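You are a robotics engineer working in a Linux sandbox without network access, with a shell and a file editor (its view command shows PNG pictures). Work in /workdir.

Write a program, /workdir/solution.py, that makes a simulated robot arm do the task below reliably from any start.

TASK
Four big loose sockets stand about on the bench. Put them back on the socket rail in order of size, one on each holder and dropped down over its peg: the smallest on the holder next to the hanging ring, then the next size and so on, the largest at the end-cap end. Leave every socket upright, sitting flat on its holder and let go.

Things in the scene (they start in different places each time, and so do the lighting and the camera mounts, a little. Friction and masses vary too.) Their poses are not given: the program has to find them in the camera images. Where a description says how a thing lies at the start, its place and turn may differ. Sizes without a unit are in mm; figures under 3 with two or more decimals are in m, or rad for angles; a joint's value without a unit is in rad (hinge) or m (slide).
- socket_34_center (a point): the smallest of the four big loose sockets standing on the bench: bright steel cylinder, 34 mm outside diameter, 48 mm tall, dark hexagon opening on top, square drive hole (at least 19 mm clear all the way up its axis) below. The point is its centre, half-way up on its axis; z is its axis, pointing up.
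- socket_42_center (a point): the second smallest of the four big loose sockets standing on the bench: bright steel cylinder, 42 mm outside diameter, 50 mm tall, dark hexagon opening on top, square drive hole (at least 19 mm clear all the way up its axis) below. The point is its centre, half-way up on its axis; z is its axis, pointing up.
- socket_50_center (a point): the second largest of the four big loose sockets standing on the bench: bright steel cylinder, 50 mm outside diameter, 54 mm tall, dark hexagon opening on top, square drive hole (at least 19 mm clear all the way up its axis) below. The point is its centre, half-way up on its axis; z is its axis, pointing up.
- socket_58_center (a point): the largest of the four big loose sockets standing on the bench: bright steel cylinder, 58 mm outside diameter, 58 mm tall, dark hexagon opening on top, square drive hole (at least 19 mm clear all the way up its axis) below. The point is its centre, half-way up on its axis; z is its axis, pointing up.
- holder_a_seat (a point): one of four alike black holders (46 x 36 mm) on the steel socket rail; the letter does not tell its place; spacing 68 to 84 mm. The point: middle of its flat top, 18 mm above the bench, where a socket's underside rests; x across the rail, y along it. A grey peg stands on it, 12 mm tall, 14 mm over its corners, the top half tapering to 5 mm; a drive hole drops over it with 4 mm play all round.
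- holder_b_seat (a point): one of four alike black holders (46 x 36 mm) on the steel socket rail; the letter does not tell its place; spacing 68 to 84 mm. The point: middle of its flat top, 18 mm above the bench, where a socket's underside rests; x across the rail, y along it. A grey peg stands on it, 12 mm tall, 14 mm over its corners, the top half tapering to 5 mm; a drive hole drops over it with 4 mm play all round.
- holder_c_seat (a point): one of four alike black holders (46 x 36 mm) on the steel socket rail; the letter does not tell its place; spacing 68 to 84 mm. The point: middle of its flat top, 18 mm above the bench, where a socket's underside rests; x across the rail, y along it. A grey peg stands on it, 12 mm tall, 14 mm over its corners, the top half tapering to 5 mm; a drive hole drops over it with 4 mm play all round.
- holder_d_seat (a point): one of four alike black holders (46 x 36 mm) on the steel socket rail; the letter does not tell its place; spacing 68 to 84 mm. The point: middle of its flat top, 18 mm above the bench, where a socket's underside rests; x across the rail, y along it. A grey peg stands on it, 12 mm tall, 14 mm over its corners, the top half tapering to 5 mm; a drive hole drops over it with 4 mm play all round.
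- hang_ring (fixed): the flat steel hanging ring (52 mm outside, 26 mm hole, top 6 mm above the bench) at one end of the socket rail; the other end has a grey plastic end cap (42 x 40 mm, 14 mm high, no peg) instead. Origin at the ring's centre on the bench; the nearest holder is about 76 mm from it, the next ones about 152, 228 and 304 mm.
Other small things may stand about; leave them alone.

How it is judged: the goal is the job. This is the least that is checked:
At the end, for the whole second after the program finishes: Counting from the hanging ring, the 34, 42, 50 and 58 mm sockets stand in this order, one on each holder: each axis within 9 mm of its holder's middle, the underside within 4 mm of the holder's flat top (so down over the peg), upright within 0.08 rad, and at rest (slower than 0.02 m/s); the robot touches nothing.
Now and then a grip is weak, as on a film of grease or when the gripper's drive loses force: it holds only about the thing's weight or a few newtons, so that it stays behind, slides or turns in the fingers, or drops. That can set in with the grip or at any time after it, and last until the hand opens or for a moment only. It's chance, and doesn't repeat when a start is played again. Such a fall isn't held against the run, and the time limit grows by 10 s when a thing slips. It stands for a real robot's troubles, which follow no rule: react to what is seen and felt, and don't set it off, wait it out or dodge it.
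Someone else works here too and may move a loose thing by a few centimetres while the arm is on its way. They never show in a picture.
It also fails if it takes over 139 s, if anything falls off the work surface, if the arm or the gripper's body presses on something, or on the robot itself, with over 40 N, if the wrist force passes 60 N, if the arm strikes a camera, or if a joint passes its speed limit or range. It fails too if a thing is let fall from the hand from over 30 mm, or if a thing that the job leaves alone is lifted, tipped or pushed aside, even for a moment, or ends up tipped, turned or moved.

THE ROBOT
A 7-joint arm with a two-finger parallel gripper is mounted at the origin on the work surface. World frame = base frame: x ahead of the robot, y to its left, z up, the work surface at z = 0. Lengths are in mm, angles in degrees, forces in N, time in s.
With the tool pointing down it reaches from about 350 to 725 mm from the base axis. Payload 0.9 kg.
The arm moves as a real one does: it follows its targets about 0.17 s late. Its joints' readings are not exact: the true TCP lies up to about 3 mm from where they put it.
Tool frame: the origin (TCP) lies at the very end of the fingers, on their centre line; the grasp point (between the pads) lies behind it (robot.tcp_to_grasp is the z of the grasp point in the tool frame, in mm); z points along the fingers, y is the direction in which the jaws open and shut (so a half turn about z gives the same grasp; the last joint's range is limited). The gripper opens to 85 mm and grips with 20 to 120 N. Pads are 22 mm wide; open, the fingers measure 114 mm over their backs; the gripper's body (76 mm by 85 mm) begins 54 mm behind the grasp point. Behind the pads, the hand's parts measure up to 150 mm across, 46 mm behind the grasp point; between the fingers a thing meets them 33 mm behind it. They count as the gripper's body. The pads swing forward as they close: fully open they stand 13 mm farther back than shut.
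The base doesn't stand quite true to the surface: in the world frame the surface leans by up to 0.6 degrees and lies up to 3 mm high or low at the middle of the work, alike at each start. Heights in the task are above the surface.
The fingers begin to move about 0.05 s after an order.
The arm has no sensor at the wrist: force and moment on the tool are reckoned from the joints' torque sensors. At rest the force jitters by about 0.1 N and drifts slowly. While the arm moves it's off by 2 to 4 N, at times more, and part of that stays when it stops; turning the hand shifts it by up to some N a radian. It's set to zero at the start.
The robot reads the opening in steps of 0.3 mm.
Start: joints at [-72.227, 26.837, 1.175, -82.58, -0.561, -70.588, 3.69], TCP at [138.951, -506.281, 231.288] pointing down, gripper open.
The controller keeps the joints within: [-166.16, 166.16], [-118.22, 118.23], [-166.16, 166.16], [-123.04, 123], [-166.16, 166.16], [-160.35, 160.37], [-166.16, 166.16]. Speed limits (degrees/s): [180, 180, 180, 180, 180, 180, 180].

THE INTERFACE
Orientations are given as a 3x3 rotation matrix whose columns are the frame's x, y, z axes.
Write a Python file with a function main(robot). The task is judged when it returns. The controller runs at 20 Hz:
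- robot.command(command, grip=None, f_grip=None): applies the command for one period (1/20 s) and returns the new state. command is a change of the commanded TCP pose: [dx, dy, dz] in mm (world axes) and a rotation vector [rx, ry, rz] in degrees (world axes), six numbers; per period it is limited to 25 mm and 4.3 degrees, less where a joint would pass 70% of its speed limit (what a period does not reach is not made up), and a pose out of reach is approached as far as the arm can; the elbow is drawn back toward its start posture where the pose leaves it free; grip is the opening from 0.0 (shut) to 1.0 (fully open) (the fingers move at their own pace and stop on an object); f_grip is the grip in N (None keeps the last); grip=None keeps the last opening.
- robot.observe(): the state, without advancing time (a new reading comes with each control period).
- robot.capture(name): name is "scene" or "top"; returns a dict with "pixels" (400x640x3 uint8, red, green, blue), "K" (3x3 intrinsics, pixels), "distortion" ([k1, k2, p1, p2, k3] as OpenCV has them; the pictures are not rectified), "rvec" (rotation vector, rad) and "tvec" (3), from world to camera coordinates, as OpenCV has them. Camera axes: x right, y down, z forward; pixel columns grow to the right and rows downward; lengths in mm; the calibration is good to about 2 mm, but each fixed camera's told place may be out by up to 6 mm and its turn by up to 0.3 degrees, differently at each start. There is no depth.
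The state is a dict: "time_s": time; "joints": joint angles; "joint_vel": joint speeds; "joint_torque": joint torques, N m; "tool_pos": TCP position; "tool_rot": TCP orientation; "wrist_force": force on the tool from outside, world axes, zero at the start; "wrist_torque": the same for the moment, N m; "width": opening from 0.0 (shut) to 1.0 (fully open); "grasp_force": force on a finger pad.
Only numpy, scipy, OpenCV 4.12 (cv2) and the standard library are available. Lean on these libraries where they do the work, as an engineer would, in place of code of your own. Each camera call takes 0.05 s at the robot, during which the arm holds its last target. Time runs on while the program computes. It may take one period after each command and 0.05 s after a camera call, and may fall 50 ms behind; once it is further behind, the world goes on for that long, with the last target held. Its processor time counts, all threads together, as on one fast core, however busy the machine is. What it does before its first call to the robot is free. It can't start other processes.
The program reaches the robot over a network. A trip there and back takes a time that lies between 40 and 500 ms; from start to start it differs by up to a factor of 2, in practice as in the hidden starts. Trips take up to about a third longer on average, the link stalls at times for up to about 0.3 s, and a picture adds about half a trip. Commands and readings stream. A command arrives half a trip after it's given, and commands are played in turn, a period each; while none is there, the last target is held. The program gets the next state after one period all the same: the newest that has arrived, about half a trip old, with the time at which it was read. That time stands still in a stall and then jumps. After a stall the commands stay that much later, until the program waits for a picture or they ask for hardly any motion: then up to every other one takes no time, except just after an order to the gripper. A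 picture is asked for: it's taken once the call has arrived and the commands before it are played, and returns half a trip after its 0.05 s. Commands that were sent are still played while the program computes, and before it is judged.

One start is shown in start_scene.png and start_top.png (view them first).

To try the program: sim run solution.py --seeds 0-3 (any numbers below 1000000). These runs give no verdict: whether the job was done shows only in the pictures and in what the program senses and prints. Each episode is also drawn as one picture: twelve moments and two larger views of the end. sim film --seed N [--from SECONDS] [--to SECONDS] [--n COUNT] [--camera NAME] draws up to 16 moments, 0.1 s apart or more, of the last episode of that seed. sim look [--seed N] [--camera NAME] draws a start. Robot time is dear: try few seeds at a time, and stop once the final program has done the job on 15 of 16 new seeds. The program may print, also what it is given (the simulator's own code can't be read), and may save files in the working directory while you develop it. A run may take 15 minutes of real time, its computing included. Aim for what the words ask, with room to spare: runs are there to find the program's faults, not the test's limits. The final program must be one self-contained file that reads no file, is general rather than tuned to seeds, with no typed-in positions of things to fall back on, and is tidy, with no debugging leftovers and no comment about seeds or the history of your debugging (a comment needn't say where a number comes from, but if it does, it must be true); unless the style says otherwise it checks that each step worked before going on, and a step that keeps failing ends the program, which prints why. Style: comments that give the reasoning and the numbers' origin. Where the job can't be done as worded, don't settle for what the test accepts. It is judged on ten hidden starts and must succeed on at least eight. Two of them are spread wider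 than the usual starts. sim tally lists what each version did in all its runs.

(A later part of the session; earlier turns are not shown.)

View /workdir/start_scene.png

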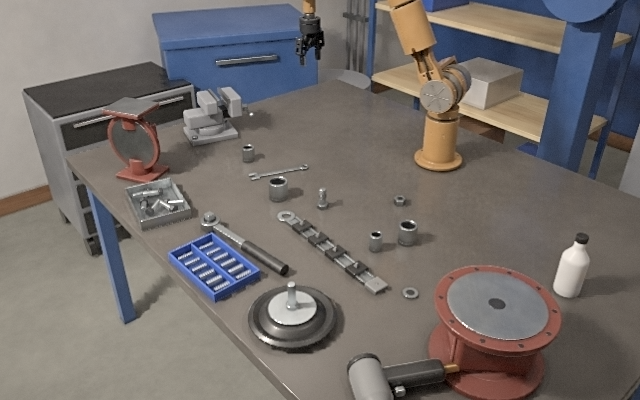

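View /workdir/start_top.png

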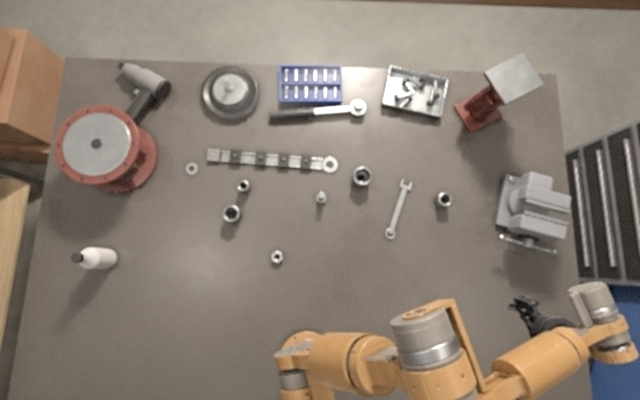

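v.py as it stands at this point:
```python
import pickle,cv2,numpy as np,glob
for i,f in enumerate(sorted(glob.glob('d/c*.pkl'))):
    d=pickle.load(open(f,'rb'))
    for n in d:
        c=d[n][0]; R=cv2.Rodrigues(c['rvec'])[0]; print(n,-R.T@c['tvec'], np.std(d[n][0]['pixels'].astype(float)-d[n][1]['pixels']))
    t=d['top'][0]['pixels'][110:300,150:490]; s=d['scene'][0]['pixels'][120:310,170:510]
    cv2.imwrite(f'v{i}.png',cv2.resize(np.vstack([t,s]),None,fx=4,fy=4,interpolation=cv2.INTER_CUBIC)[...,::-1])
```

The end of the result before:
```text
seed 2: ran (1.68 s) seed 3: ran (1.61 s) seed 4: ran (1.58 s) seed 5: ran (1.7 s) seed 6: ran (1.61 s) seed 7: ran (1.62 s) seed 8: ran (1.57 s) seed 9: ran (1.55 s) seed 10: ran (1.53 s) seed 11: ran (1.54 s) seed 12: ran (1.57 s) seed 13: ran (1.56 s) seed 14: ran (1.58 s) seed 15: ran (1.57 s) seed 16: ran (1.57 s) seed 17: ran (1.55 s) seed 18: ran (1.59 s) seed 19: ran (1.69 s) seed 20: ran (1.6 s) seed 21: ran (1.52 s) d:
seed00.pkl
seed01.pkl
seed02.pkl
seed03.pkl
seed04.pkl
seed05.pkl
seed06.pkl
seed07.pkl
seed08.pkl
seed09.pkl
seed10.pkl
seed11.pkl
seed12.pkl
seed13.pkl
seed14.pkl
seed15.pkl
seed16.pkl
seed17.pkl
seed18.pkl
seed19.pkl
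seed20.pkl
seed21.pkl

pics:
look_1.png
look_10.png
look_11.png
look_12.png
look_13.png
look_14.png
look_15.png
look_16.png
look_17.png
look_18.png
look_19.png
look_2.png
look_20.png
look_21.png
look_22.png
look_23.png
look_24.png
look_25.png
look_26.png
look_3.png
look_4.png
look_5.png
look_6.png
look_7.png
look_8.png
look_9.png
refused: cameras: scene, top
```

```bash
cd /workdir; cat > v.py <<'E'
import pickle,cv2,numpy as np,glob
def ortho(c,z,x0=300,x1=760,y0=-450,y1=450,r=1.0):
    X,Y=np.meshgrid(np.arange(x1,x0,-r),np.arange(y1,y0,-r),indexing='ij')
    P=np.stack([X,Y,0*X+z],-1).reshape(-1,3)
    uv=cv2.projectPoints(P.astype(float),c['rvec'],c['tvec'],c['K'],c['distortion'])[0].reshape(*X.shape,2).astype('f4')
    return cv2.remap(c['pixels'],uv,None,cv2.INTER_CUBIC)
if __name__=='__main__':
  rows=[]
  for s in (4,6,18):
    d=pickle.load(open(f'd/seed{s:02d}.pkl','rb'))
    rows.append(np.hstack([ortho(d['top'][0],50),ortho(d['scene'][0],50)]))
  cv2.imwrite('v0.png',np.vstack(rows)[...,::-1])
  d=pickle.load(open(f'd/seed01.pkl','rb'))
  t=np.mean([c['pixels'] for c in d['top']],0)[160:245,200:345]; s=np.mean([c['pixels'] for c in d['scene']],0)[180:280,270:415]
  cv2.imwrite('v1.png',cv2.resize(np.vstack([t,s]).astype('u1'),None,fx=8,fy=8,interpolation=cv2.INTER_NEAREST)[...,::-1])
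E
python3 v.py
```

View /workdir/v0.png

View /workdir/v1.png

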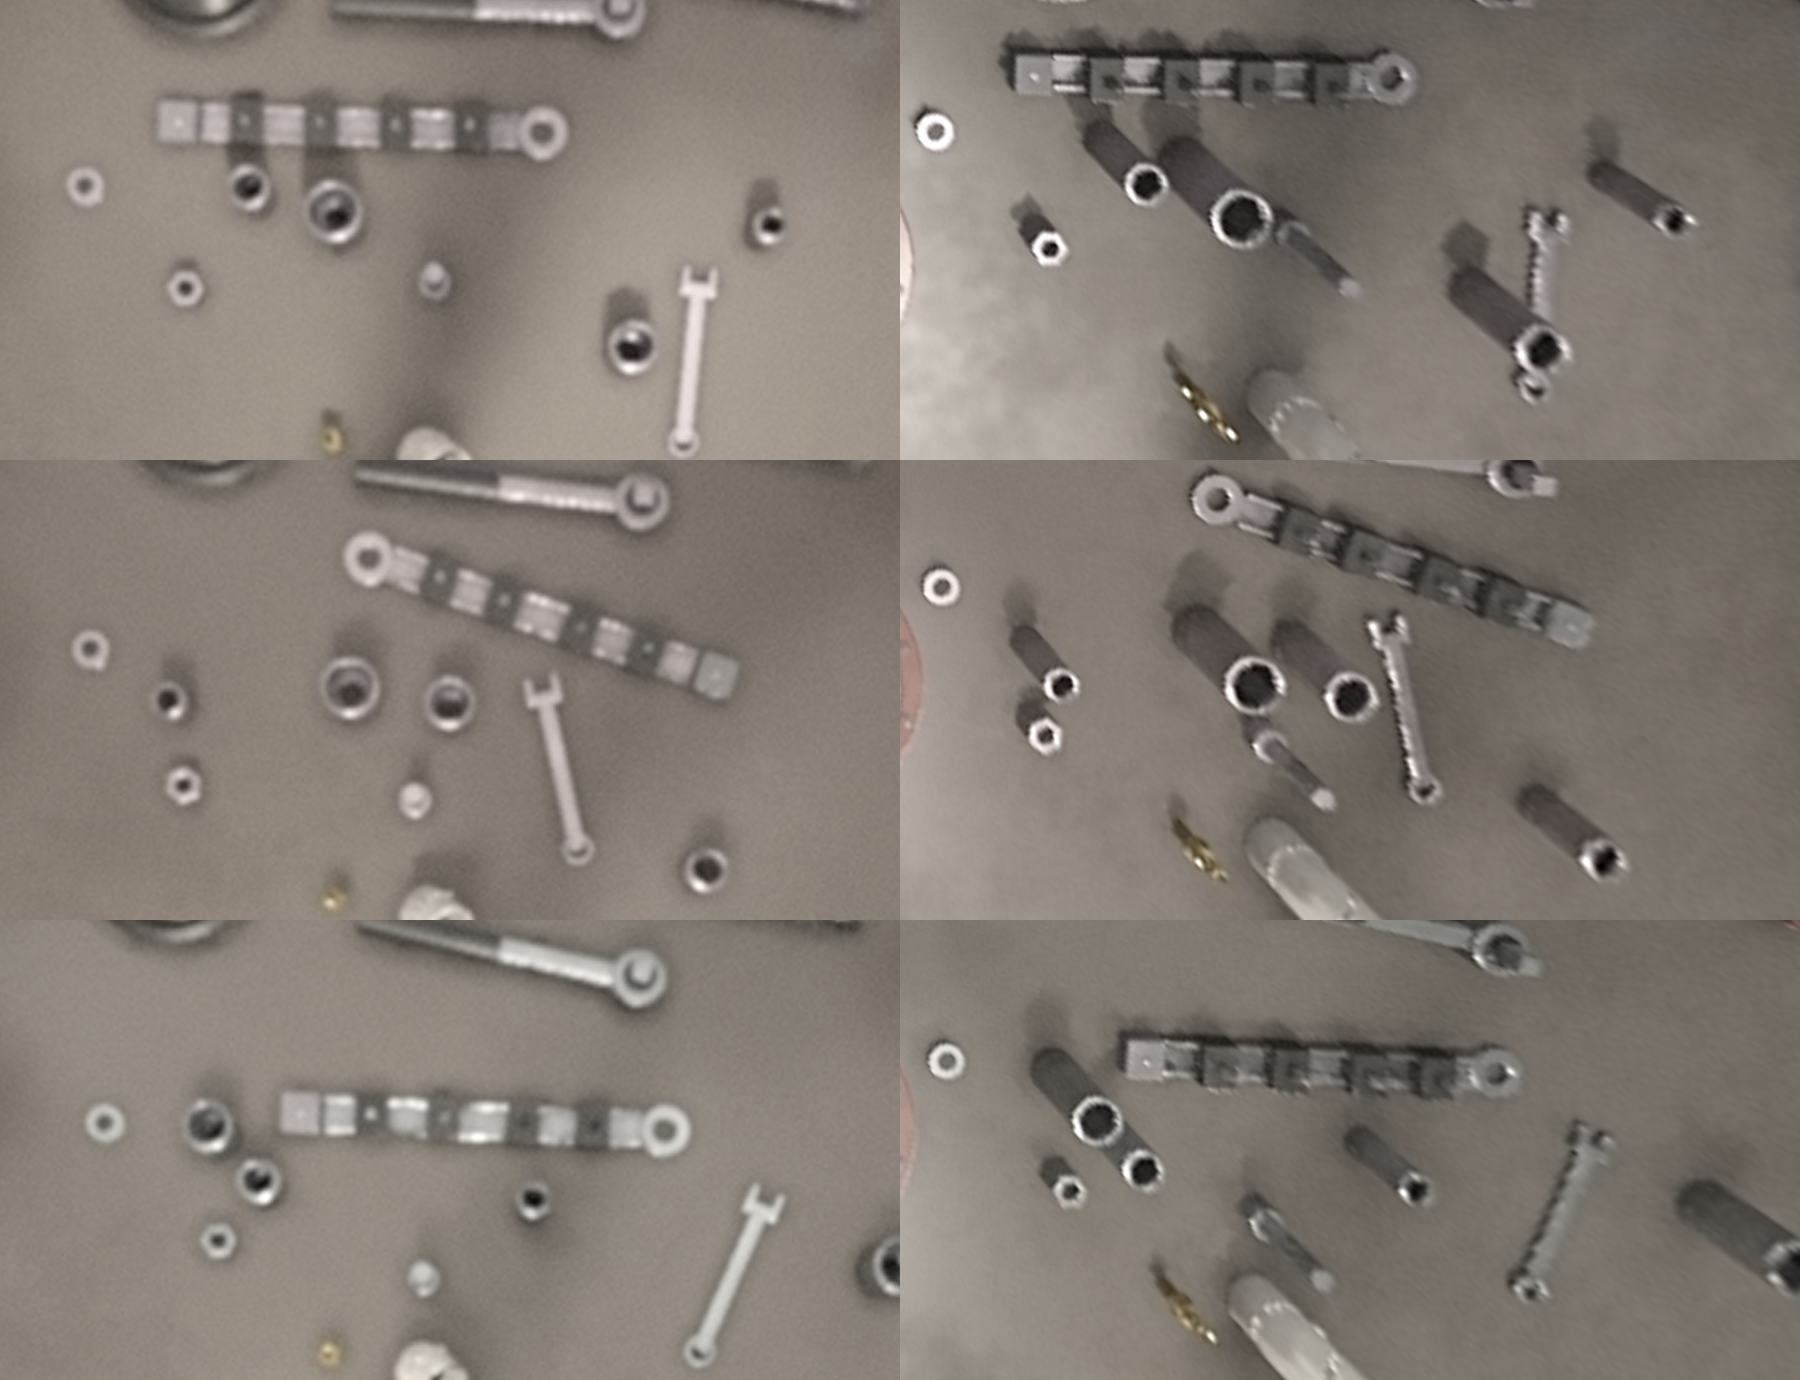

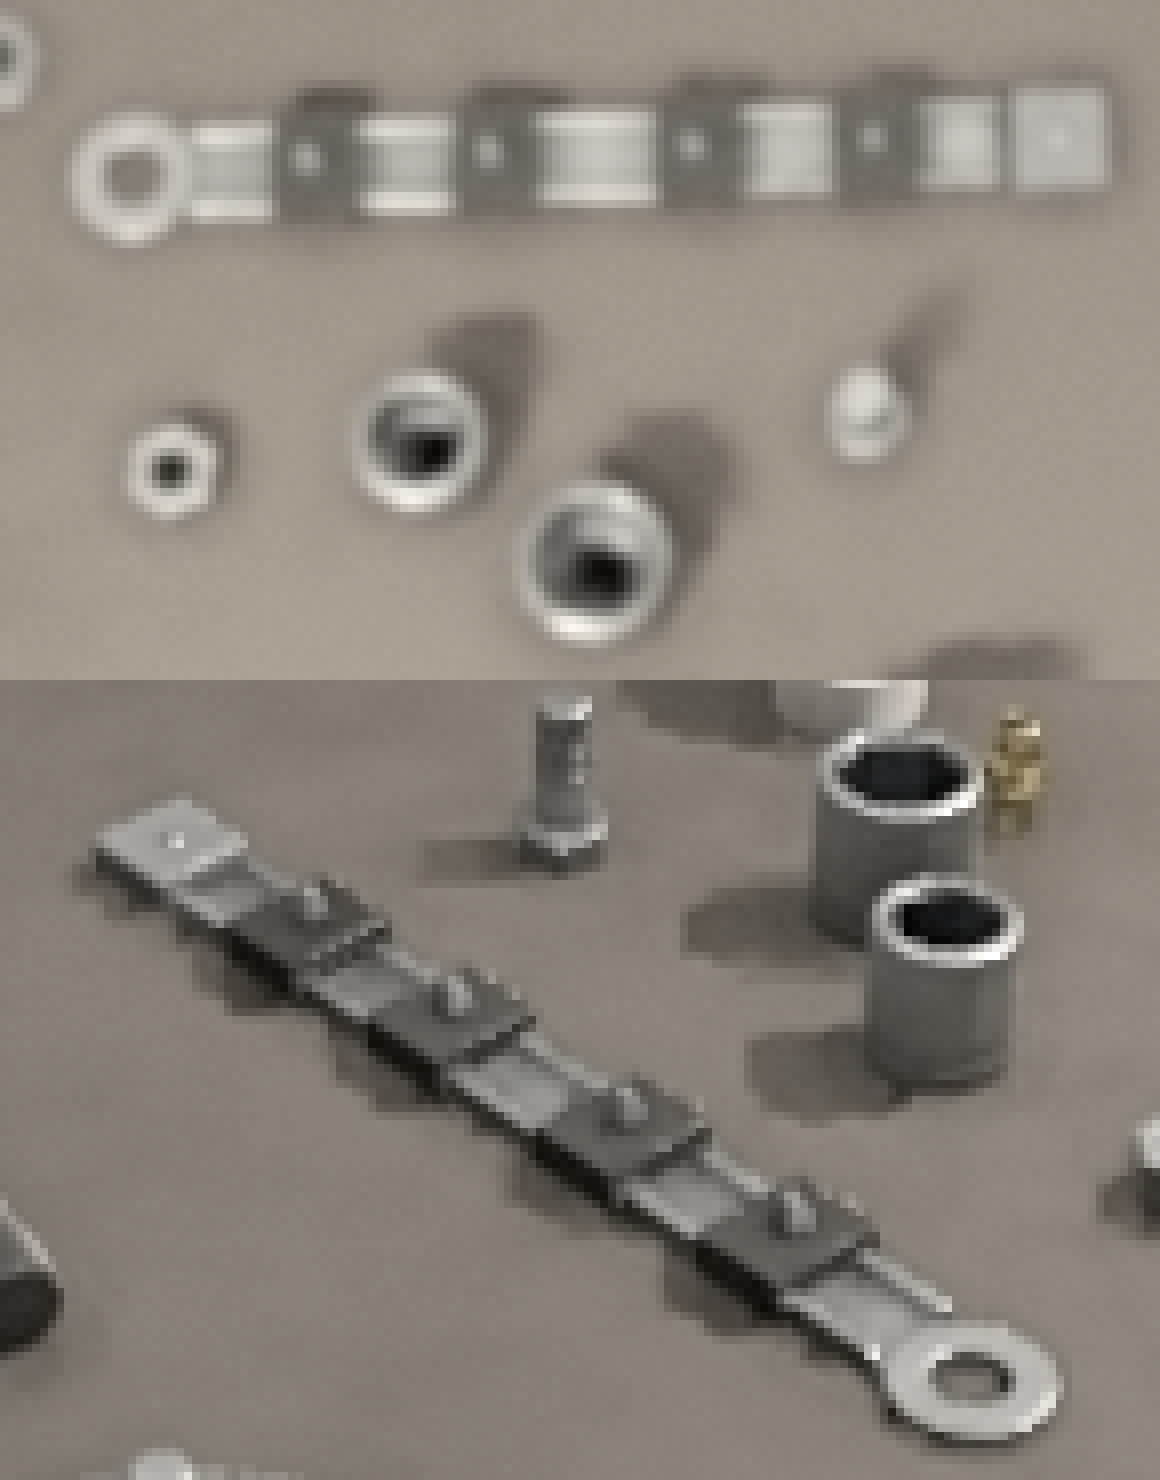

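```bash
cd /workdir; cat > vis.py <<'E'
import cv2, numpy as np
from scipy import ndimage, optimize
cv2.setNumThreads(1)
HEIGHT = {34: 48.0, 42: 50.0, 50: 54.0, 58: 58.0}
def unit(a): return np.array([np.cos(a), np.sin(a)])
def perp(v): return np.array([-v[1], v[0]])

class View:
    def __init__(self, shot, shift=(0,0)):
        self.rgb = shot["pixels"].astype(np.float32)
        self.grey = cv2.cvtColor(self.rgb, cv2.COLOR_RGB2GRAY)
        self.K = np.asarray(shot["K"], float); self.dist = np.asarray(shot["distortion"], float)
        self.R = cv2.Rodrigues(np.asarray(shot["rvec"], float))[0]
        self.t = np.asarray(shot["tvec"], float).ravel()
        self.shift = np.array(shift, float)
    @property
    def eye(self): return -self.R.T @ self.t + np.r_[self.shift, 0]
    def plan(self, centre, z, half, step, axis=(1.0, 0.0), image=None):
        """rows run along axis, columns along perp(axis)"""
        a = np.asarray(axis, float); b = perp(a)
        n = np.round(np.broadcast_to(half, 2) / step).astype(int)
        corner = np.asarray(centre) - self.shift - step * (n[0] * a + n[1] * b)
        H = np.column_stack([self.R[:, :2] @ b * step, self.R[:, :2] @ a * step, self.R @ np.r_[corner, z] + self.t])
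        u, v = cv2.initUndistortRectifyMap(self.K, self.dist, np.linalg.inv(H), np.eye(3), (2 * n[1] + 1, 2 * n[0] + 1), cv2.CV_32FC1)
        return cv2.remap(self.grey if image is None else image, u, v, cv2.INTER_CUBIC, borderMode=cv2.BORDER_REPLICATE)

def grid(half, step):
    n = np.round(np.broadcast_to(half, 2) / step).astype(int)
    return np.mgrid[-n[0]:n[0] + 1, -n[1]:n[1] + 1] * float(step)
def soft(d, blur=2.0): return 0.5 + 0.5 * np.tanh(d / blur)
def match(img, t):
    p, q = t.shape[0] // 2, t.shape[1] // 2
    return cv2.matchTemplate(cv2.copyMakeBorder(img, p, p, q, q, cv2.BORDER_REPLICATE), t.astype(np.float32), cv2.TM_CCOEFF_NORMED)
def peak(score, step):
    i = np.unravel_index(np.argmax(score), score.shape)
    return (np.array(i) - np.array(score.shape) // 2) * step, float(score[i])

AREA_C = np.array([520.0, 0.0]); AREA_H = np.array([300.0, 600.0])
def rail_template(u, v):
    bar = soft(16 - abs(v)) * soft(u - 20) * soft(360 - u)
    t = np.maximum(bar, np.maximum(soft(6.5 - abs(np.hypot(u, v) - 19.5)), soft(21 - abs(v)) * soft(20 - abs(u - 375))))
    for k in range(1, 5):
        h = soft(18 - abs(u - 76 * k), 5) * soft(23 - abs(v))
        t = t * (1 - h) - 0.7 * h
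    return t
def find_rail_coarse(top):
    step = 4.0
    g = np.log(np.maximum(top.grey, 5))
    flat = g - np.log(np.maximum(cv2.medianBlur(top.grey.astype(np.uint8), 41), 5).astype(np.float32))
    u, v = grid((224, 32), step)
    t = rail_template(u + 185, v).astype(np.float32)
    best = (-1,)
    for a in np.radians(np.arange(0, 180, 2.5)):
        img = top.plan(AREA_C, 12, (520, 400), step, unit(a), flat)
        for sign in (1, -1):
            d, s = peak(cv2.matchTemplate(img, t[::sign].copy(), cv2.TM_CCOEFF_NORMED), step)
            if s > best[0]:
                best = (s, AREA_C + d[0] * unit(a) + d[1] * perp(unit(a)) - sign * 185 * unit(a), sign * unit(a))
    return best
def locate(view, guess, z, template, reach, axis=(1.0, 0.0), step=0.5):
    half = np.array(template.shape) // 2 * step + reach
    d, s = peak(cv2.matchTemplate(view.plan(guess, z, half, step, axis), template.astype(np.float32), cv2.TM_CCOEFF_NORMED), step)
    return guess + d[0] * np.asarray(axis) + d[1] * perp(axis), s
E
cat > t1.py <<'E'
from vis import *
import pickle,time
strips=[];acc=[]
for s in range(22):
    d=pickle.load(open(f'd/seed{s:02d}.pkl','rb'))
    top,sc=View(d['top'][0]),View(d['scene'][0])
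    t=time.time(); q,p,a=find_rail_coarse(top); t=time.time()-t
    u,v=grid(30,.5); T=soft(6.5 - abs(np.hypot(u, v) - 19.5))
    r,s1=locate(top,p,6,T,12); r2,s2=locate(sc,r,6,T,30)
    u,v=grid((22,27),.5); T=soft(21 - abs(v)) * soft(20 - abs(u),1.5)
    u,v=grid((25,27),.5); T=soft(21 - abs(v)) * soft(20 - abs(u),1.5)
    c,s3=locate(top,p+375*a,14,T,12,a); c2,s4=locate(sc,c+r2-r,14,T,12,a)
    print(s,'%.2f %.2fs'%(q,t),r.round(),'%.2f %.2f %.2f %.2f'%(s1,s2,s3,s4),(r2-r).round(1),(c2-c).round(1),'%.1f %.1f'%(np.linalg.norm(c-r),np.linalg.norm(c2-r2)))
    a=(c-r)/np.linalg.norm(c-r)
    strips.append(top.plan(r+185*a,14,(230,36),.7,a).T)
cv2.imwrite('v0.png',np.hstack([np.vstack(strips[:11]),np.vstack(strips[11:])]))
E
python3 t1.py
```

View /workdir/v0.png

```text
0 0.83 0.36s [ 597. -156.] 0.87 0.68 0.94 0.87 [-14.  -2.] [-14.2  -1. ] 381.2 382.2
1 0.82 0.34s [564. 332.] 0.85 0.81 0.94 0.82 [16.5  0.5] [14.  4.] 379.0 375.5
2 0.81 0.33s [ 618. -233.] 0.84 0.58 0.94 0.73 [-2.  19.5] [-2.7 15. ] 381.1 376.6
3 0.74 0.28s [626. 259.] 0.87 0.69 0.94 0.95 [4.5 6. ] [1.6 5.4] 380.2 380.2
4 0.79 0.29s [641. -96.] 0.92 0.77 0.93 0.58 [ 1.5 -1. ] [3.7 4.4] 378.5 384.0
5 0.79 0.45s [ 511. -150.] 0.83 0.60 0.91 0.77 [ 3. -8.] [ 4.5 -2.5] 379.1 384.6
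6 0.81 0.28s [676.  85.] 0.88 0.84 0.92 0.81 [9.5 2.5] [7.1 1.7] 381.0 382.5
7 0.70 0.28s [600. 287.] 0.87 0.66 0.80 0.90 [-0.5  7. ] [-6.7  3.5] 380.3 382.0
8 0.87 0.32s [ 690. -155.] 0.91 0.87 0.94 0.68 [2. 1.] [7.1 4.2] 380.6 383.2
9 0.85 0.28s [ 549. -174.] 0.90 0.70 0.95 0.78 [-3.5 11. ] [-3.7  9. ] 380.2 378.2
10 0.79 0.32s [690. 171.] 0.83 0.75 0.95 0.88 [ 5.5 11. ] [ 6.1 12.4] 379.0 377.5
11 0.83 0.33s [ 531. -204.] 0.90 0.82 0.89 0.62 [ 4.  -4.5] [ 6.5 -1.5] 380.5 383.5
12 0.85 0.26s [ 603. -133.] 0.89 0.83 0.87 0.67 [4.5 1.5] [6.2 3.3] 379.1 381.2
13 0.84 0.25s [585. 256.] 0.91 0.86 0.91 0.87 [-3.5  1. ] [-10.    0.1] 380.9 380.4
14 0.78 0.35s [523. 267.] 0.90 0.79 0.85 0.86 [10.5  4.5] [8.5 7.5] 381.3 377.9
15 0.82 0.33s [ 541. -208.] 0.87 0.75 0.84 0.81 [ 4.5 11. ] [5.3 5.5] 380.4 374.9
16 0.90 0.29s [ 522. -284.] 0.91 0.82 0.92 0.75 [13. 25.] [13.5 21.5] 380.0 376.5
17 0.80 0.29s [599. 125.] 0.83 0.83 0.96 0.82 [17.  -3.5] [12.  -4.2] 379.2 379.3
18 0.83 0.28s [ 560. -222.] 0.92 0.65 0.95 0.81 [ 3. 15.] [ 7.9 12.8] 378.4 376.5
19 0.84 0.27s [634. 129.] 0.92 0.87 0.90 0.74 [-4. -4.] [-10.5  -8. ] 380.5 384.5
20 0.86 0.36s [569. 255.] 0.90 0.89 0.91 0.74 [3. 5.] [-2.9  2.7] 381.4 383.5
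21 0.79 0.33s [646. 309.] 0.90 0.68 0.85 0.94 [-5.5 -5. ] [-7.4 -1.9] 382.2 379.2
[ WARN:0@9.268] global loadsave.cpp:1063 imwrite_ Unsupported depth image for selected encoder is fallbacked to CV_8U.
```

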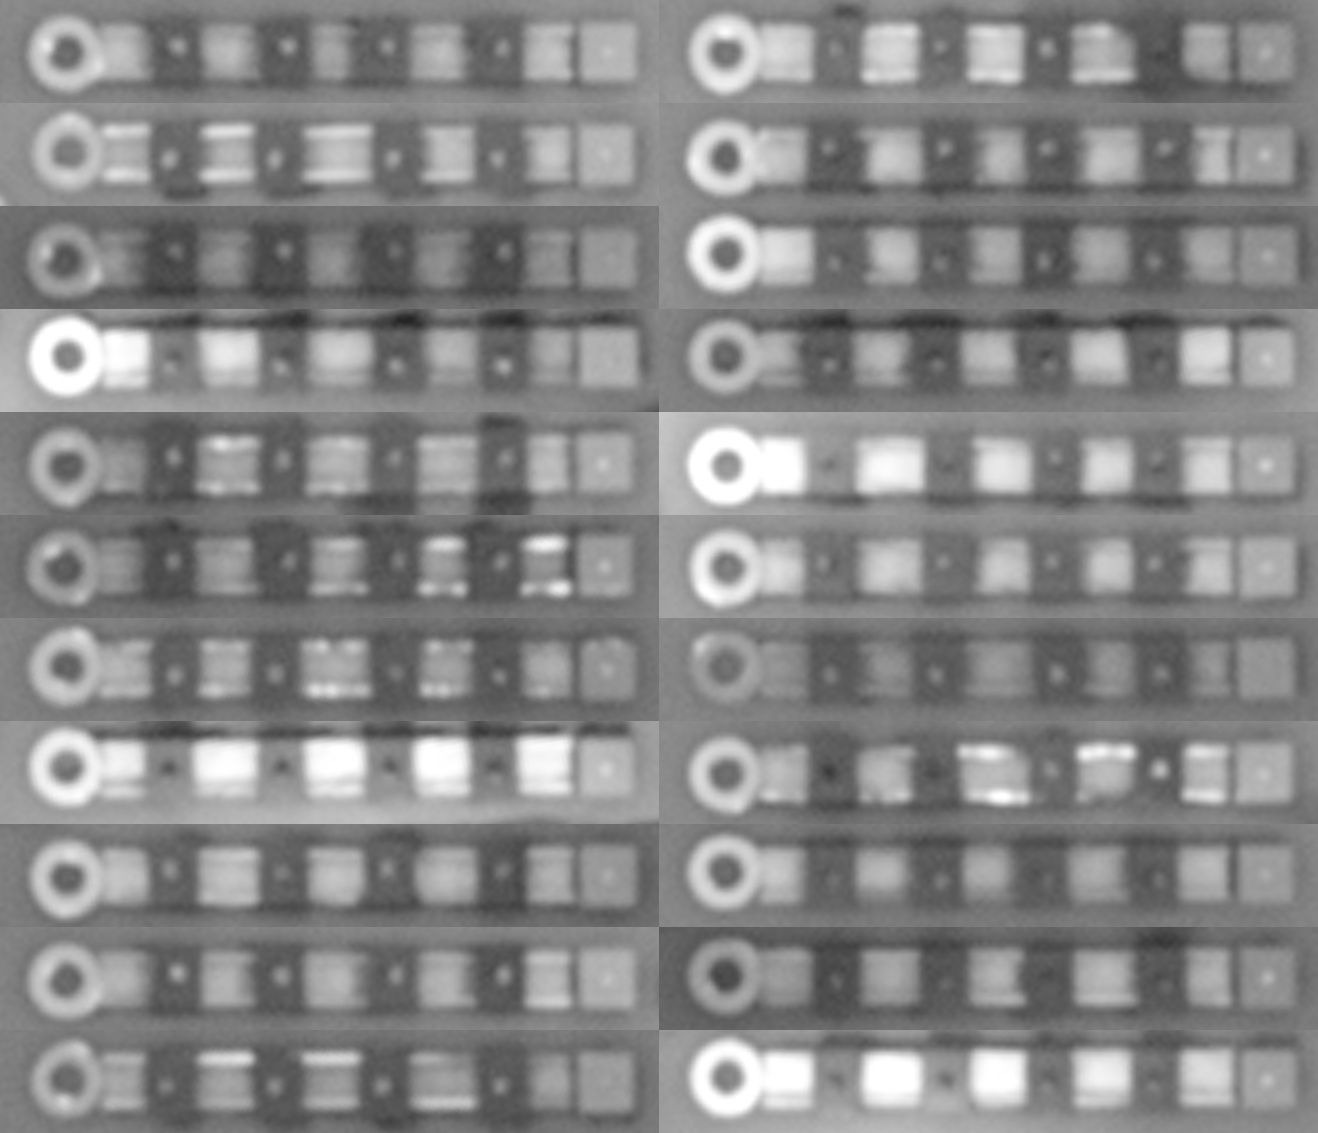

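```bash
cd /workdir; cat >> vis.py <<'E'

def edge(profile, step, expect, reach, sign):
    """position (from the middle of the profile) of the steepest rise (sign=1) or fall"""
    g = sign * ndimage.gaussian_filter1d(profile, 1.0 / step, order=1)
    x = (np.arange(len(g)) - len(g) // 2) * step
    i = np.argmax(np.where(abs(x - expect) <= reach, g, -np.inf))
    w = np.clip(g - 0.6 * g[i], 0, None) * (abs(x - x[i]) < 4)
    return float(w @ x / w.sum()) if w.sum() > 0 else expect

def find_rail(top):
    q, ring, axis = find_rail_coarse(top)
    u, v = grid(30, .5); ring_t = soft(6.5 - abs(np.hypot(u, v) - 19.5))
    u, v = grid((25, 27), .5); cap_t = soft(21 - abs(v)) * soft(20 - abs(u), 1.5)
    cap, _ = locate(top, ring + 380 * axis, 14, cap_t, 14, axis)
    ring, _ = locate(top, ring, 6, ring_t, 12)
    axis = (cap - ring) / np.linalg.norm(cap - ring)
    u, v = grid((28, 15), .5); hold_t = soft(abs(u) - 18)
    along = []; dbg=[]
    for k in range(1, 5):
        p, _ = locate(top, ring + 76 * k * axis, 15, hold_t, np.array([12, 0]), axis)
        prof = top.plan(p, 16, (32, 15), .5, axis).mean(1)
        a, b = edge(prof, .5, -18, 6, -1), edge(prof, .5, 18, 6, 1)
        along.append((p - ring) @ axis + (a + b) / 2); dbg.append((b-a,(a+b)/2))
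    ends = np.r_[12, along, 372]
    mids = (ends[1:] + ends[:-1]) / 2
    off = []; wid=[]
    for m in mids:
        prof = top.plan(ring + m * axis, 9, (9, 30), .5, axis).mean(0)
        a, b = edge(prof, .5, -18, 5, 1), edge(prof, .5, 18, 5, -1)
        off.append((a + b) / 2); wid.append(b-a)
    return ring, axis, along, dbg, off, wid

def rim_template(d, step):
    u, v = grid(d / 2 + 3, step); r = np.hypot(u, v)
    inner = 0.36 * d
    return (soft(r - inner) * (1 - 0.5 * soft(r - d / 2 - 0.5)) - 0.6) * soft(d / 2 + 4 - r, 1)
E
cat > t2.py <<'E'
from vis import *
import pickle,time
np.set_printoptions(precision=1,suppress=True,linewidth=200)
tiles=[]
for s in range(22):
    d=pickle.load(open(f'd/seed{s:02d}.pkl','rb'))
    top,sc=View(d['top'][0]),View(d['scene'][0])
    ring,axis,along,dbg,off,wid=find_rail(top)
    print(s,np.array(along),np.array(dbg).T.ravel(),np.array(off),np.array(wid))
    u,v=grid(30,.5); T=soft(6.5 - abs(np.hypot(u, v) - 19.5))
    r2,_=locate(sc,ring,6,T,35); sc.shift=ring-r2
    out='';row=[]
    for D,h in HEIGHT.items():
        T=rim_template(D,2)
        a=match(top.plan(AREA_C,h,AREA_H,2),T); b=match(sc.plan(AREA_C,h,AREA_H,2),T)
        S=(a+cv2.dilate(b,cv2.getStructuringElement(cv2.MORPH_ELLIPSE,(13,13))))/2
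        for k in range(3):
            p,q=peak(S,2); i=tuple((p/2+np.array(S.shape)//2).astype(int)); out+=' %s %.2f(%.2f)'%((p+AREA_C).astype(int) if k<2 else '',q,a[i]); cv2.circle(S,(int(i[1]),int(i[0])),15,-1,-1)
            if k==0: row.append(np.vstack([top.plan(p+AREA_C,h,40,1),sc.plan(p+AREA_C,h,40,1)]))
        out+=' |'
    print('     ',out); tiles.append(np.hstack(row))
tiles+= [0*tiles[0]]*2
cv2.imwrite('v0.png',np.vstack([np.hstack(tiles[i*4:i*4+4]) for i in range(6)]).clip(0,255).astype('u1'))
E
python3 t2.py
```

View /workdir/v0.png

```text
0 [ 77.1 153.3 220.2 299.8] [38.2 39.5 44.1 42.7 -0.4 -0.2  0.2 -0.2] [-0.3 -1.  -0.8 -0.8 -0.8] [37.4 37.1 36.9 37.6 37.9]
       [454 -66] 0.72(0.73) [ 586 -150] 0.63(0.82)  0.53(0.70) | [456 -66] 0.74(0.73) [442 174] 0.69(0.72)  0.53(0.61) | [444 174] 0.83(0.79) [548 556] 0.66(0.43)  0.60(0.58) | [ 602 -246] 0.79(0.77) [550 558] 0.66(0.49)  0.63(0.57) |
1 [ 78.1 150.3 233.4 305.3] [37.4 36.  37.9 37.7  0.6 -0.2 -0.1 -0.2] [0.5 0.4 0.7 1.4 1.4] [40.  39.6 39.2 38.  37.5]
       [ 580 -256] 0.79(0.80) [604 376] 0.71(0.64)  0.71(0.77) | [ 580 -256] 0.77(0.80) [442 208] 0.70(0.68)  0.63(0.73) | [444 208] 0.77(0.71) [390 142] 0.71(0.69)  0.59(0.33) | [394 142] 0.75(0.67) [528 552] 0.65(0.47)  0.49(0.48) |
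2 [ 74.5 150.6 225.3 302.1] [37.7 38.9 39.6 39.3  0.5  1.1  0.8  0.1] [-0.9 -0.7 -0.3  0.1 -0.7] [38.2 37.8 36.4 37.4 38.3]
       [406 450] 0.78(0.82) [468 158] 0.68(0.66)  0.55(0.59) | [406 450] 0.79(0.79) [ 524 -244] 0.72(0.72)  0.57(0.63) | [ 524 -244] 0.80(0.82) [ 394 -252] 0.63(0.63)  0.59(0.26) | [ 392 -254] 0.70(0.76) [ 524 -244] 0.59(0.57)  0.53(0.27) |
3 [ 77.3 152.9 234.8 306.8] [37.  34.9 39.4 37.1 -0.7 -1.6  0.8 -1.2] [ 0.4 -0.5 -0.6 -1.3 -1.6] [40.  38.3 37.8 37.9 38.1]
       [514  92] 0.76(0.77) [ 484 -306] 0.72(0.72)  0.51(0.88) | [514  90] 0.80(0.75) [436 386] 0.71(0.74)  0.54(0.64) | [436 384] 0.83(0.84) [ 434 -128] 0.67(0.68)  0.63(0.34) | [ 434 -132] 0.77(0.73) [434 386] 0.61(0.60)  0.59(0.36) |
4 [ 74.2 152.3 229.4 305.8] [36.3 34.5 35.3 35.3  0.2 -0.2 -0.1 -0.2] [ 0.3 -0.4 -0.5 -1.1 -1.7] [35.8 40.  39.5 38.9 39.4]
       [574 202] 0.74(0.78) [ 536 -324] 0.70(0.69)  0.55(0.62) | [572 202] 0.80(0.78) [ 410 -184] 0.69(0.66)  0.55(0.62) | [ 412 -184] 0.74(0.67) [510 574] 0.61(0.36)  0.59(0.55) | [548 116] 0.77(0.68) [512 568] 0.64(0.52)  0.52(0.45) |
5 [ 72.9 151.8 229.1 299.9] [37.8 42.1 38.9 40.2  0.9 -0.2  0.6  0.4] [-1.5 -1.5 -1.4 -1.5 -1.9] [37.2 38.5 38.9 39.5 40.3]
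       [474 364] 0.73(0.74) [464  14] 0.69(0.67)  0.52(0.44) | [474 364] 0.79(0.75) [516 118] 0.68(0.68)  0.53(0.48) | [518 116] 0.80(0.75) [560 564] 0.68(0.46)  0.58(0.49) | [ 562 -364] 0.72(0.72) [520 118] 0.64(0.57)  0.63(0.45) |
6 [ 77.5 147.6 230.7 302.2] [35.3 36.4 35.6 36.   0.5  0.6  0.2 -0.3] [1.2 0.8 1.1 1.1 1.8] [39.3 39.  39.8 39.1 38.2]
       [522 284] 0.74(0.72) [ 350 -258] 0.72(0.72)  0.58(0.79) | [ 350 -258] 0.74(0.76) [514   2] 0.67(0.63)  0.59(0.50) | [516   0] 0.79(0.71) [534 564] 0.73(0.58)  0.61(0.61) | [532 100] 0.79(0.73) [532 562] 0.64(0.52)  0.52(0.47) |
7 [ 73.  151.3 227.1 300. ] [35.  34.3 34.3 34.   1.   0.3  0.1  0. ] [-0.4 -1.4 -1.8 -2.5 -3.4] [39.9 39.1 40.1 40.3 40.8]
       [564 398] 0.73(0.65) [ 512 -270] 0.72(0.76)  0.57(0.65) | [ 514 -270] 0.75(0.80) [502  22] 0.69(0.68)  0.57(0.74) | [502  22] 0.82(0.80) [ 362 -226] 0.64(0.61)  0.57(0.22) | [ 360 -224] 0.78(0.77) [504  22] 0.60(0.58)  0.59(0.33) |
8 [ 76.  153.  227.2 305.7] [35.8 35.1 36.3 35.4  0.  -0.5 -0.8 -0.8] [-0.7 -0.5 -0.9 -1.6 -2. ] [38.  39.7 39.  38.1 39.3]
       [498 364] 0.75(0.81) [ 494 -108] 0.70(0.66)  0.62(0.71) | [498 364] 0.82(0.80) [426  82] 0.70(0.71)  0.53(0.64) | [426  84] 0.77(0.76) [ 602 -326] 0.64(0.59)  0.59(0.28) | [ 602 -324] 0.80(0.73) [528 552] 0.51(0.21)  0.49(0.46) |
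9 [ 76.9 148.9 225.3 300.7] [37.5 36.9 44.6 42.6  0.4  0.4 -2.2 -1.8] [-0.9 -0.8 -0.1 -0.7 -0.4] [38.  37.7 37.5 37.8 39.2]
       [ 334 -278] 0.77(0.78) [558 286] 0.75(0.68)  0.53(0.58) | [ 334 -280] 0.74(0.79) [440 116] 0.73(0.73)  0.58(0.66) | [442 116] 0.81(0.76) [ 436 -218] 0.65(0.57)  0.50(0.36) | [ 436 -222] 0.74(0.69) [444 116] 0.60(0.55)  0.60(0.40) |
10 [ 74.7 149.4 223.7 306.5] [38.3 36.3 36.2 38.4  0.2 -0.1 -0.3 -0.5] [1.1 0.5 0.7 1.2 1.1] [39.4 40.  40.3 39.2 37.4]
       [ 466 -390] 0.75(0.77) [514 346] 0.70(0.66)  0.62(0.81) | [ 466 -390] 0.75(0.80) [ 428 -184] 0.63(0.55)  0.52(0.60) | [ 430 -186] 0.69(0.60) [534 566] 0.64(0.38)  0.61(0.60) | [480 170] 0.73(0.64) [538 566] 0.66(0.52)  0.47(0.36) |
11 [ 79.9 153.4 226.4 304. ] [35.2 34.9 34.2 34.6  0.4 -0.1 -1.1 -0. ] [-0.3  0.1  0.4  0.3 -0.7] [38.8 40.1 39.3 40.  38. ]
       [ 416 -396] 0.78(0.80) [432 -68] 0.67(0.61)  0.60(0.83) | [ 416 -396] 0.76(0.76) [394 132] 0.69(0.71)  0.50(0.64) | [392 134] 0.80(0.77) [512 564] 0.58(0.29)  0.58(0.55) | [604 284] 0.82(0.76) [512 560] 0.57(0.32)  0.55(0.49) |
12 [ 79.1 160.4 231.5 309.1] [42.9 44.2 43.7 37.9  0.6  1.9  2.  -0.9] [-0.4 -0.3  0.1 -0.3 -0.8] [37.7 36.9 37.1 38.1 38.8]
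       [430 -92] 0.76(0.79) [ 452 -320] 0.66(0.68)  0.58(0.83) | [430 -92] 0.77(0.76) [452 340] 0.71(0.74)  0.58(0.68) | [452 340] 0.87(0.85) [580 560] 0.66(0.41)  0.65(0.66) | [456 136] 0.78(0.70) [578 556] 0.60(0.38)  0.60(0.60) |
13 [ 82.4 154.7 226.1 302.9] [39.6 37.7 36.2 38.8 -0.6 -0.8 -0.4 -0.1] [ 0.9  0.3 -0.  -0.4 -0.5] [38.7 37.8 38.  37.  37.4]
       [480 -68] 0.74(0.74) [444   8] 0.68(0.67)  0.59(0.62) | [480 -68] 0.74(0.72) [ 484 -228] 0.68(0.65)  0.56(0.64) | [ 482 -230] 0.73(0.74) [480 268] 0.66(0.68)  0.59(0.30) | [482 266] 0.80(0.72) [538 572] 0.60(0.39)  0.48(0.50) |
14 [ 71.9 145.4 223.4 300.5] [38.3 41.5 39.8 37.6  0.4 -1.6  0.4 -0. ] [-0.  -0.3 -0.8 -1.1 -1.7] [38.3 37.7 37.3 37.3 39.2]
       [612 326] 0.76(0.79) [428 -66] 0.74(0.71)  0.58(0.67) | [612 326] 0.82(0.79) [418 144] 0.73(0.77)  0.55(0.60) | [418 146] 0.85(0.81) [ 444 -240] 0.70(0.70)  0.59(0.28) | [ 442 -240] 0.81(0.77) [418 148] 0.63(0.57)  0.61(0.39) |
15 [ 75.1 158.  233.  303.3] [37.1 35.6 36.2 35.6 -0.9 -0.5 -0.5 -0.7] [ 0.5 -0.3  0.4  0.9  0.3] [38.7 38.2 37.2 37.3 38.8]
       [458  34] 0.79(0.78) [ 496 -410] 0.65(0.76)  0.62(0.87) | [458  34] 0.80(0.79) [ 432 -150] 0.75(0.74)  0.50(0.52) | [ 432 -150] 0.82(0.80) [560 584] 0.62(0.33)  0.60(0.55) | [450 410] 0.78(0.67) [560 586] 0.62(0.41)  0.54(0.50) |
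16 [ 76.  159.1 234.7 305.8] [39.9 41.6 42.2 40.6 -0.   0.1  1.7  0.3] [-0.8 -0.7 -1.6 -1.6 -1. ] [37.3 36.3 36.3 36.4 38.7]
       [382 268] 0.76(0.76) [396 164] 0.64(0.63)  0.57(0.63) | [382 268] 0.78(0.75) [ 384 -412] 0.71(0.68)  0.57(0.39) | [ 382 -412] 0.79(0.78) [ 372 -210] 0.71(0.73)  0.62(0.34) | [ 374 -210] 0.75(0.73) [536 562] 0.64(0.48)  0.60(0.59) |
17 [ 79.7 150.6 234.8 306.7] [41.8 38.8 38.9 39.8  1.7 -0.4 -0.2 -0.3] [1.8 1.1 1.1 0.9 0.9] [37.3 36.5 36.6 37.2 36.8]
       [432 294] 0.76(0.70) [ 378 -292] 0.69(0.71)  0.52(0.56) | [ 380 -290] 0.70(0.75) [372 188] 0.69(0.68)  0.58(0.67) | [376 190] 0.80(0.74) [458 -62] 0.68(0.67)  0.59(0.32) | [458 -66] 0.79(0.74) [378 190] 0.61(0.55)  0.58(0.36) |
18 [ 76.4 148.1 230.2 303.9] [35.5 34.1 34.6 34.7 -0.1  0.6  0.7 -0.1] [-0.1  0.6  0.2 -3.3 -0.3] [38.7 38.2 40.8 35.  40. ]
       [500 194] 0.74(0.71) [482 -84] 0.72(0.73)  0.52(0.70) | [500 192] 0.74(0.66) [554 244] 0.66(0.65)  0.53(0.73) | [554 244] 0.79(0.75) [554 566] 0.70(0.50)  0.63(0.55) | [ 414 -450] 0.79(0.79) [552 564] 0.65(0.53)  0.52(0.54) |
19 [ 74.3 147.4 220.1 297.8] [37.  40.1 42.  39.8 -0.2 -1.1 -0.9 -0.7] [ 1.6 -2.6 -0.2  0.8  0.6] [37.9 28.8 35.9 37.1 36.9]
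       [558 162] 0.74(0.76) [ 566 -396] 0.69(0.72)  0.58(0.63) | [558 164] 0.81(0.74) [536 -20] 0.72(0.69)  0.52(0.36) | [536 -18] 0.81(0.73) [554 580] 0.57(0.28)  0.53(0.44) | [598 276] 0.69(0.54) [538 -18] 0.59(0.49)  0.57(0.38) |
20 [ 79.3 154.3 225.7 305.5] [34.6 35.7 39.  37.7  0.8  0.8 -0.3 -0. ] [0.2 0.5 0.5 1.3 0.4] [39.5 37.7 39.4 37.9 39.6]
       [ 492 -282] 0.73(0.70) [496  76] 0.71(0.71)  0.59(0.60) | [ 492 -284] 0.79(0.76) [490 294] 0.70(0.72)  0.58(0.66) | [490 294] 0.82(0.82) [538 548] 0.70(0.49)  0.65(0.67) | [492 -82] 0.80(0.77) [536 546] 0.66(0.50)  0.55(0.51) |
21 [ 79.9 155.9 228.2 301.9] [34.9 35.4 34.  34.4  0.4 -0.6 -0.8 -0.6] [ 0.6 -0.3 -1.1 -0.6 -1.2] [39.9 38.3 39.1 40.  39. ]
       [540 142] 0.76(0.78) [376 216] 0.71(0.68)  0.53(0.59) | [540 142] 0.79(0.78) [ 424 -150] 0.66(0.68)  0.52(0.39) | [ 424 -152] 0.73(0.75) [ 534 -352] 0.62(0.59)  0.61(0.32) | [ 530 -352] 0.75(0.72) [544 576] 0.59(0.35)  0.55(0.52) |
```

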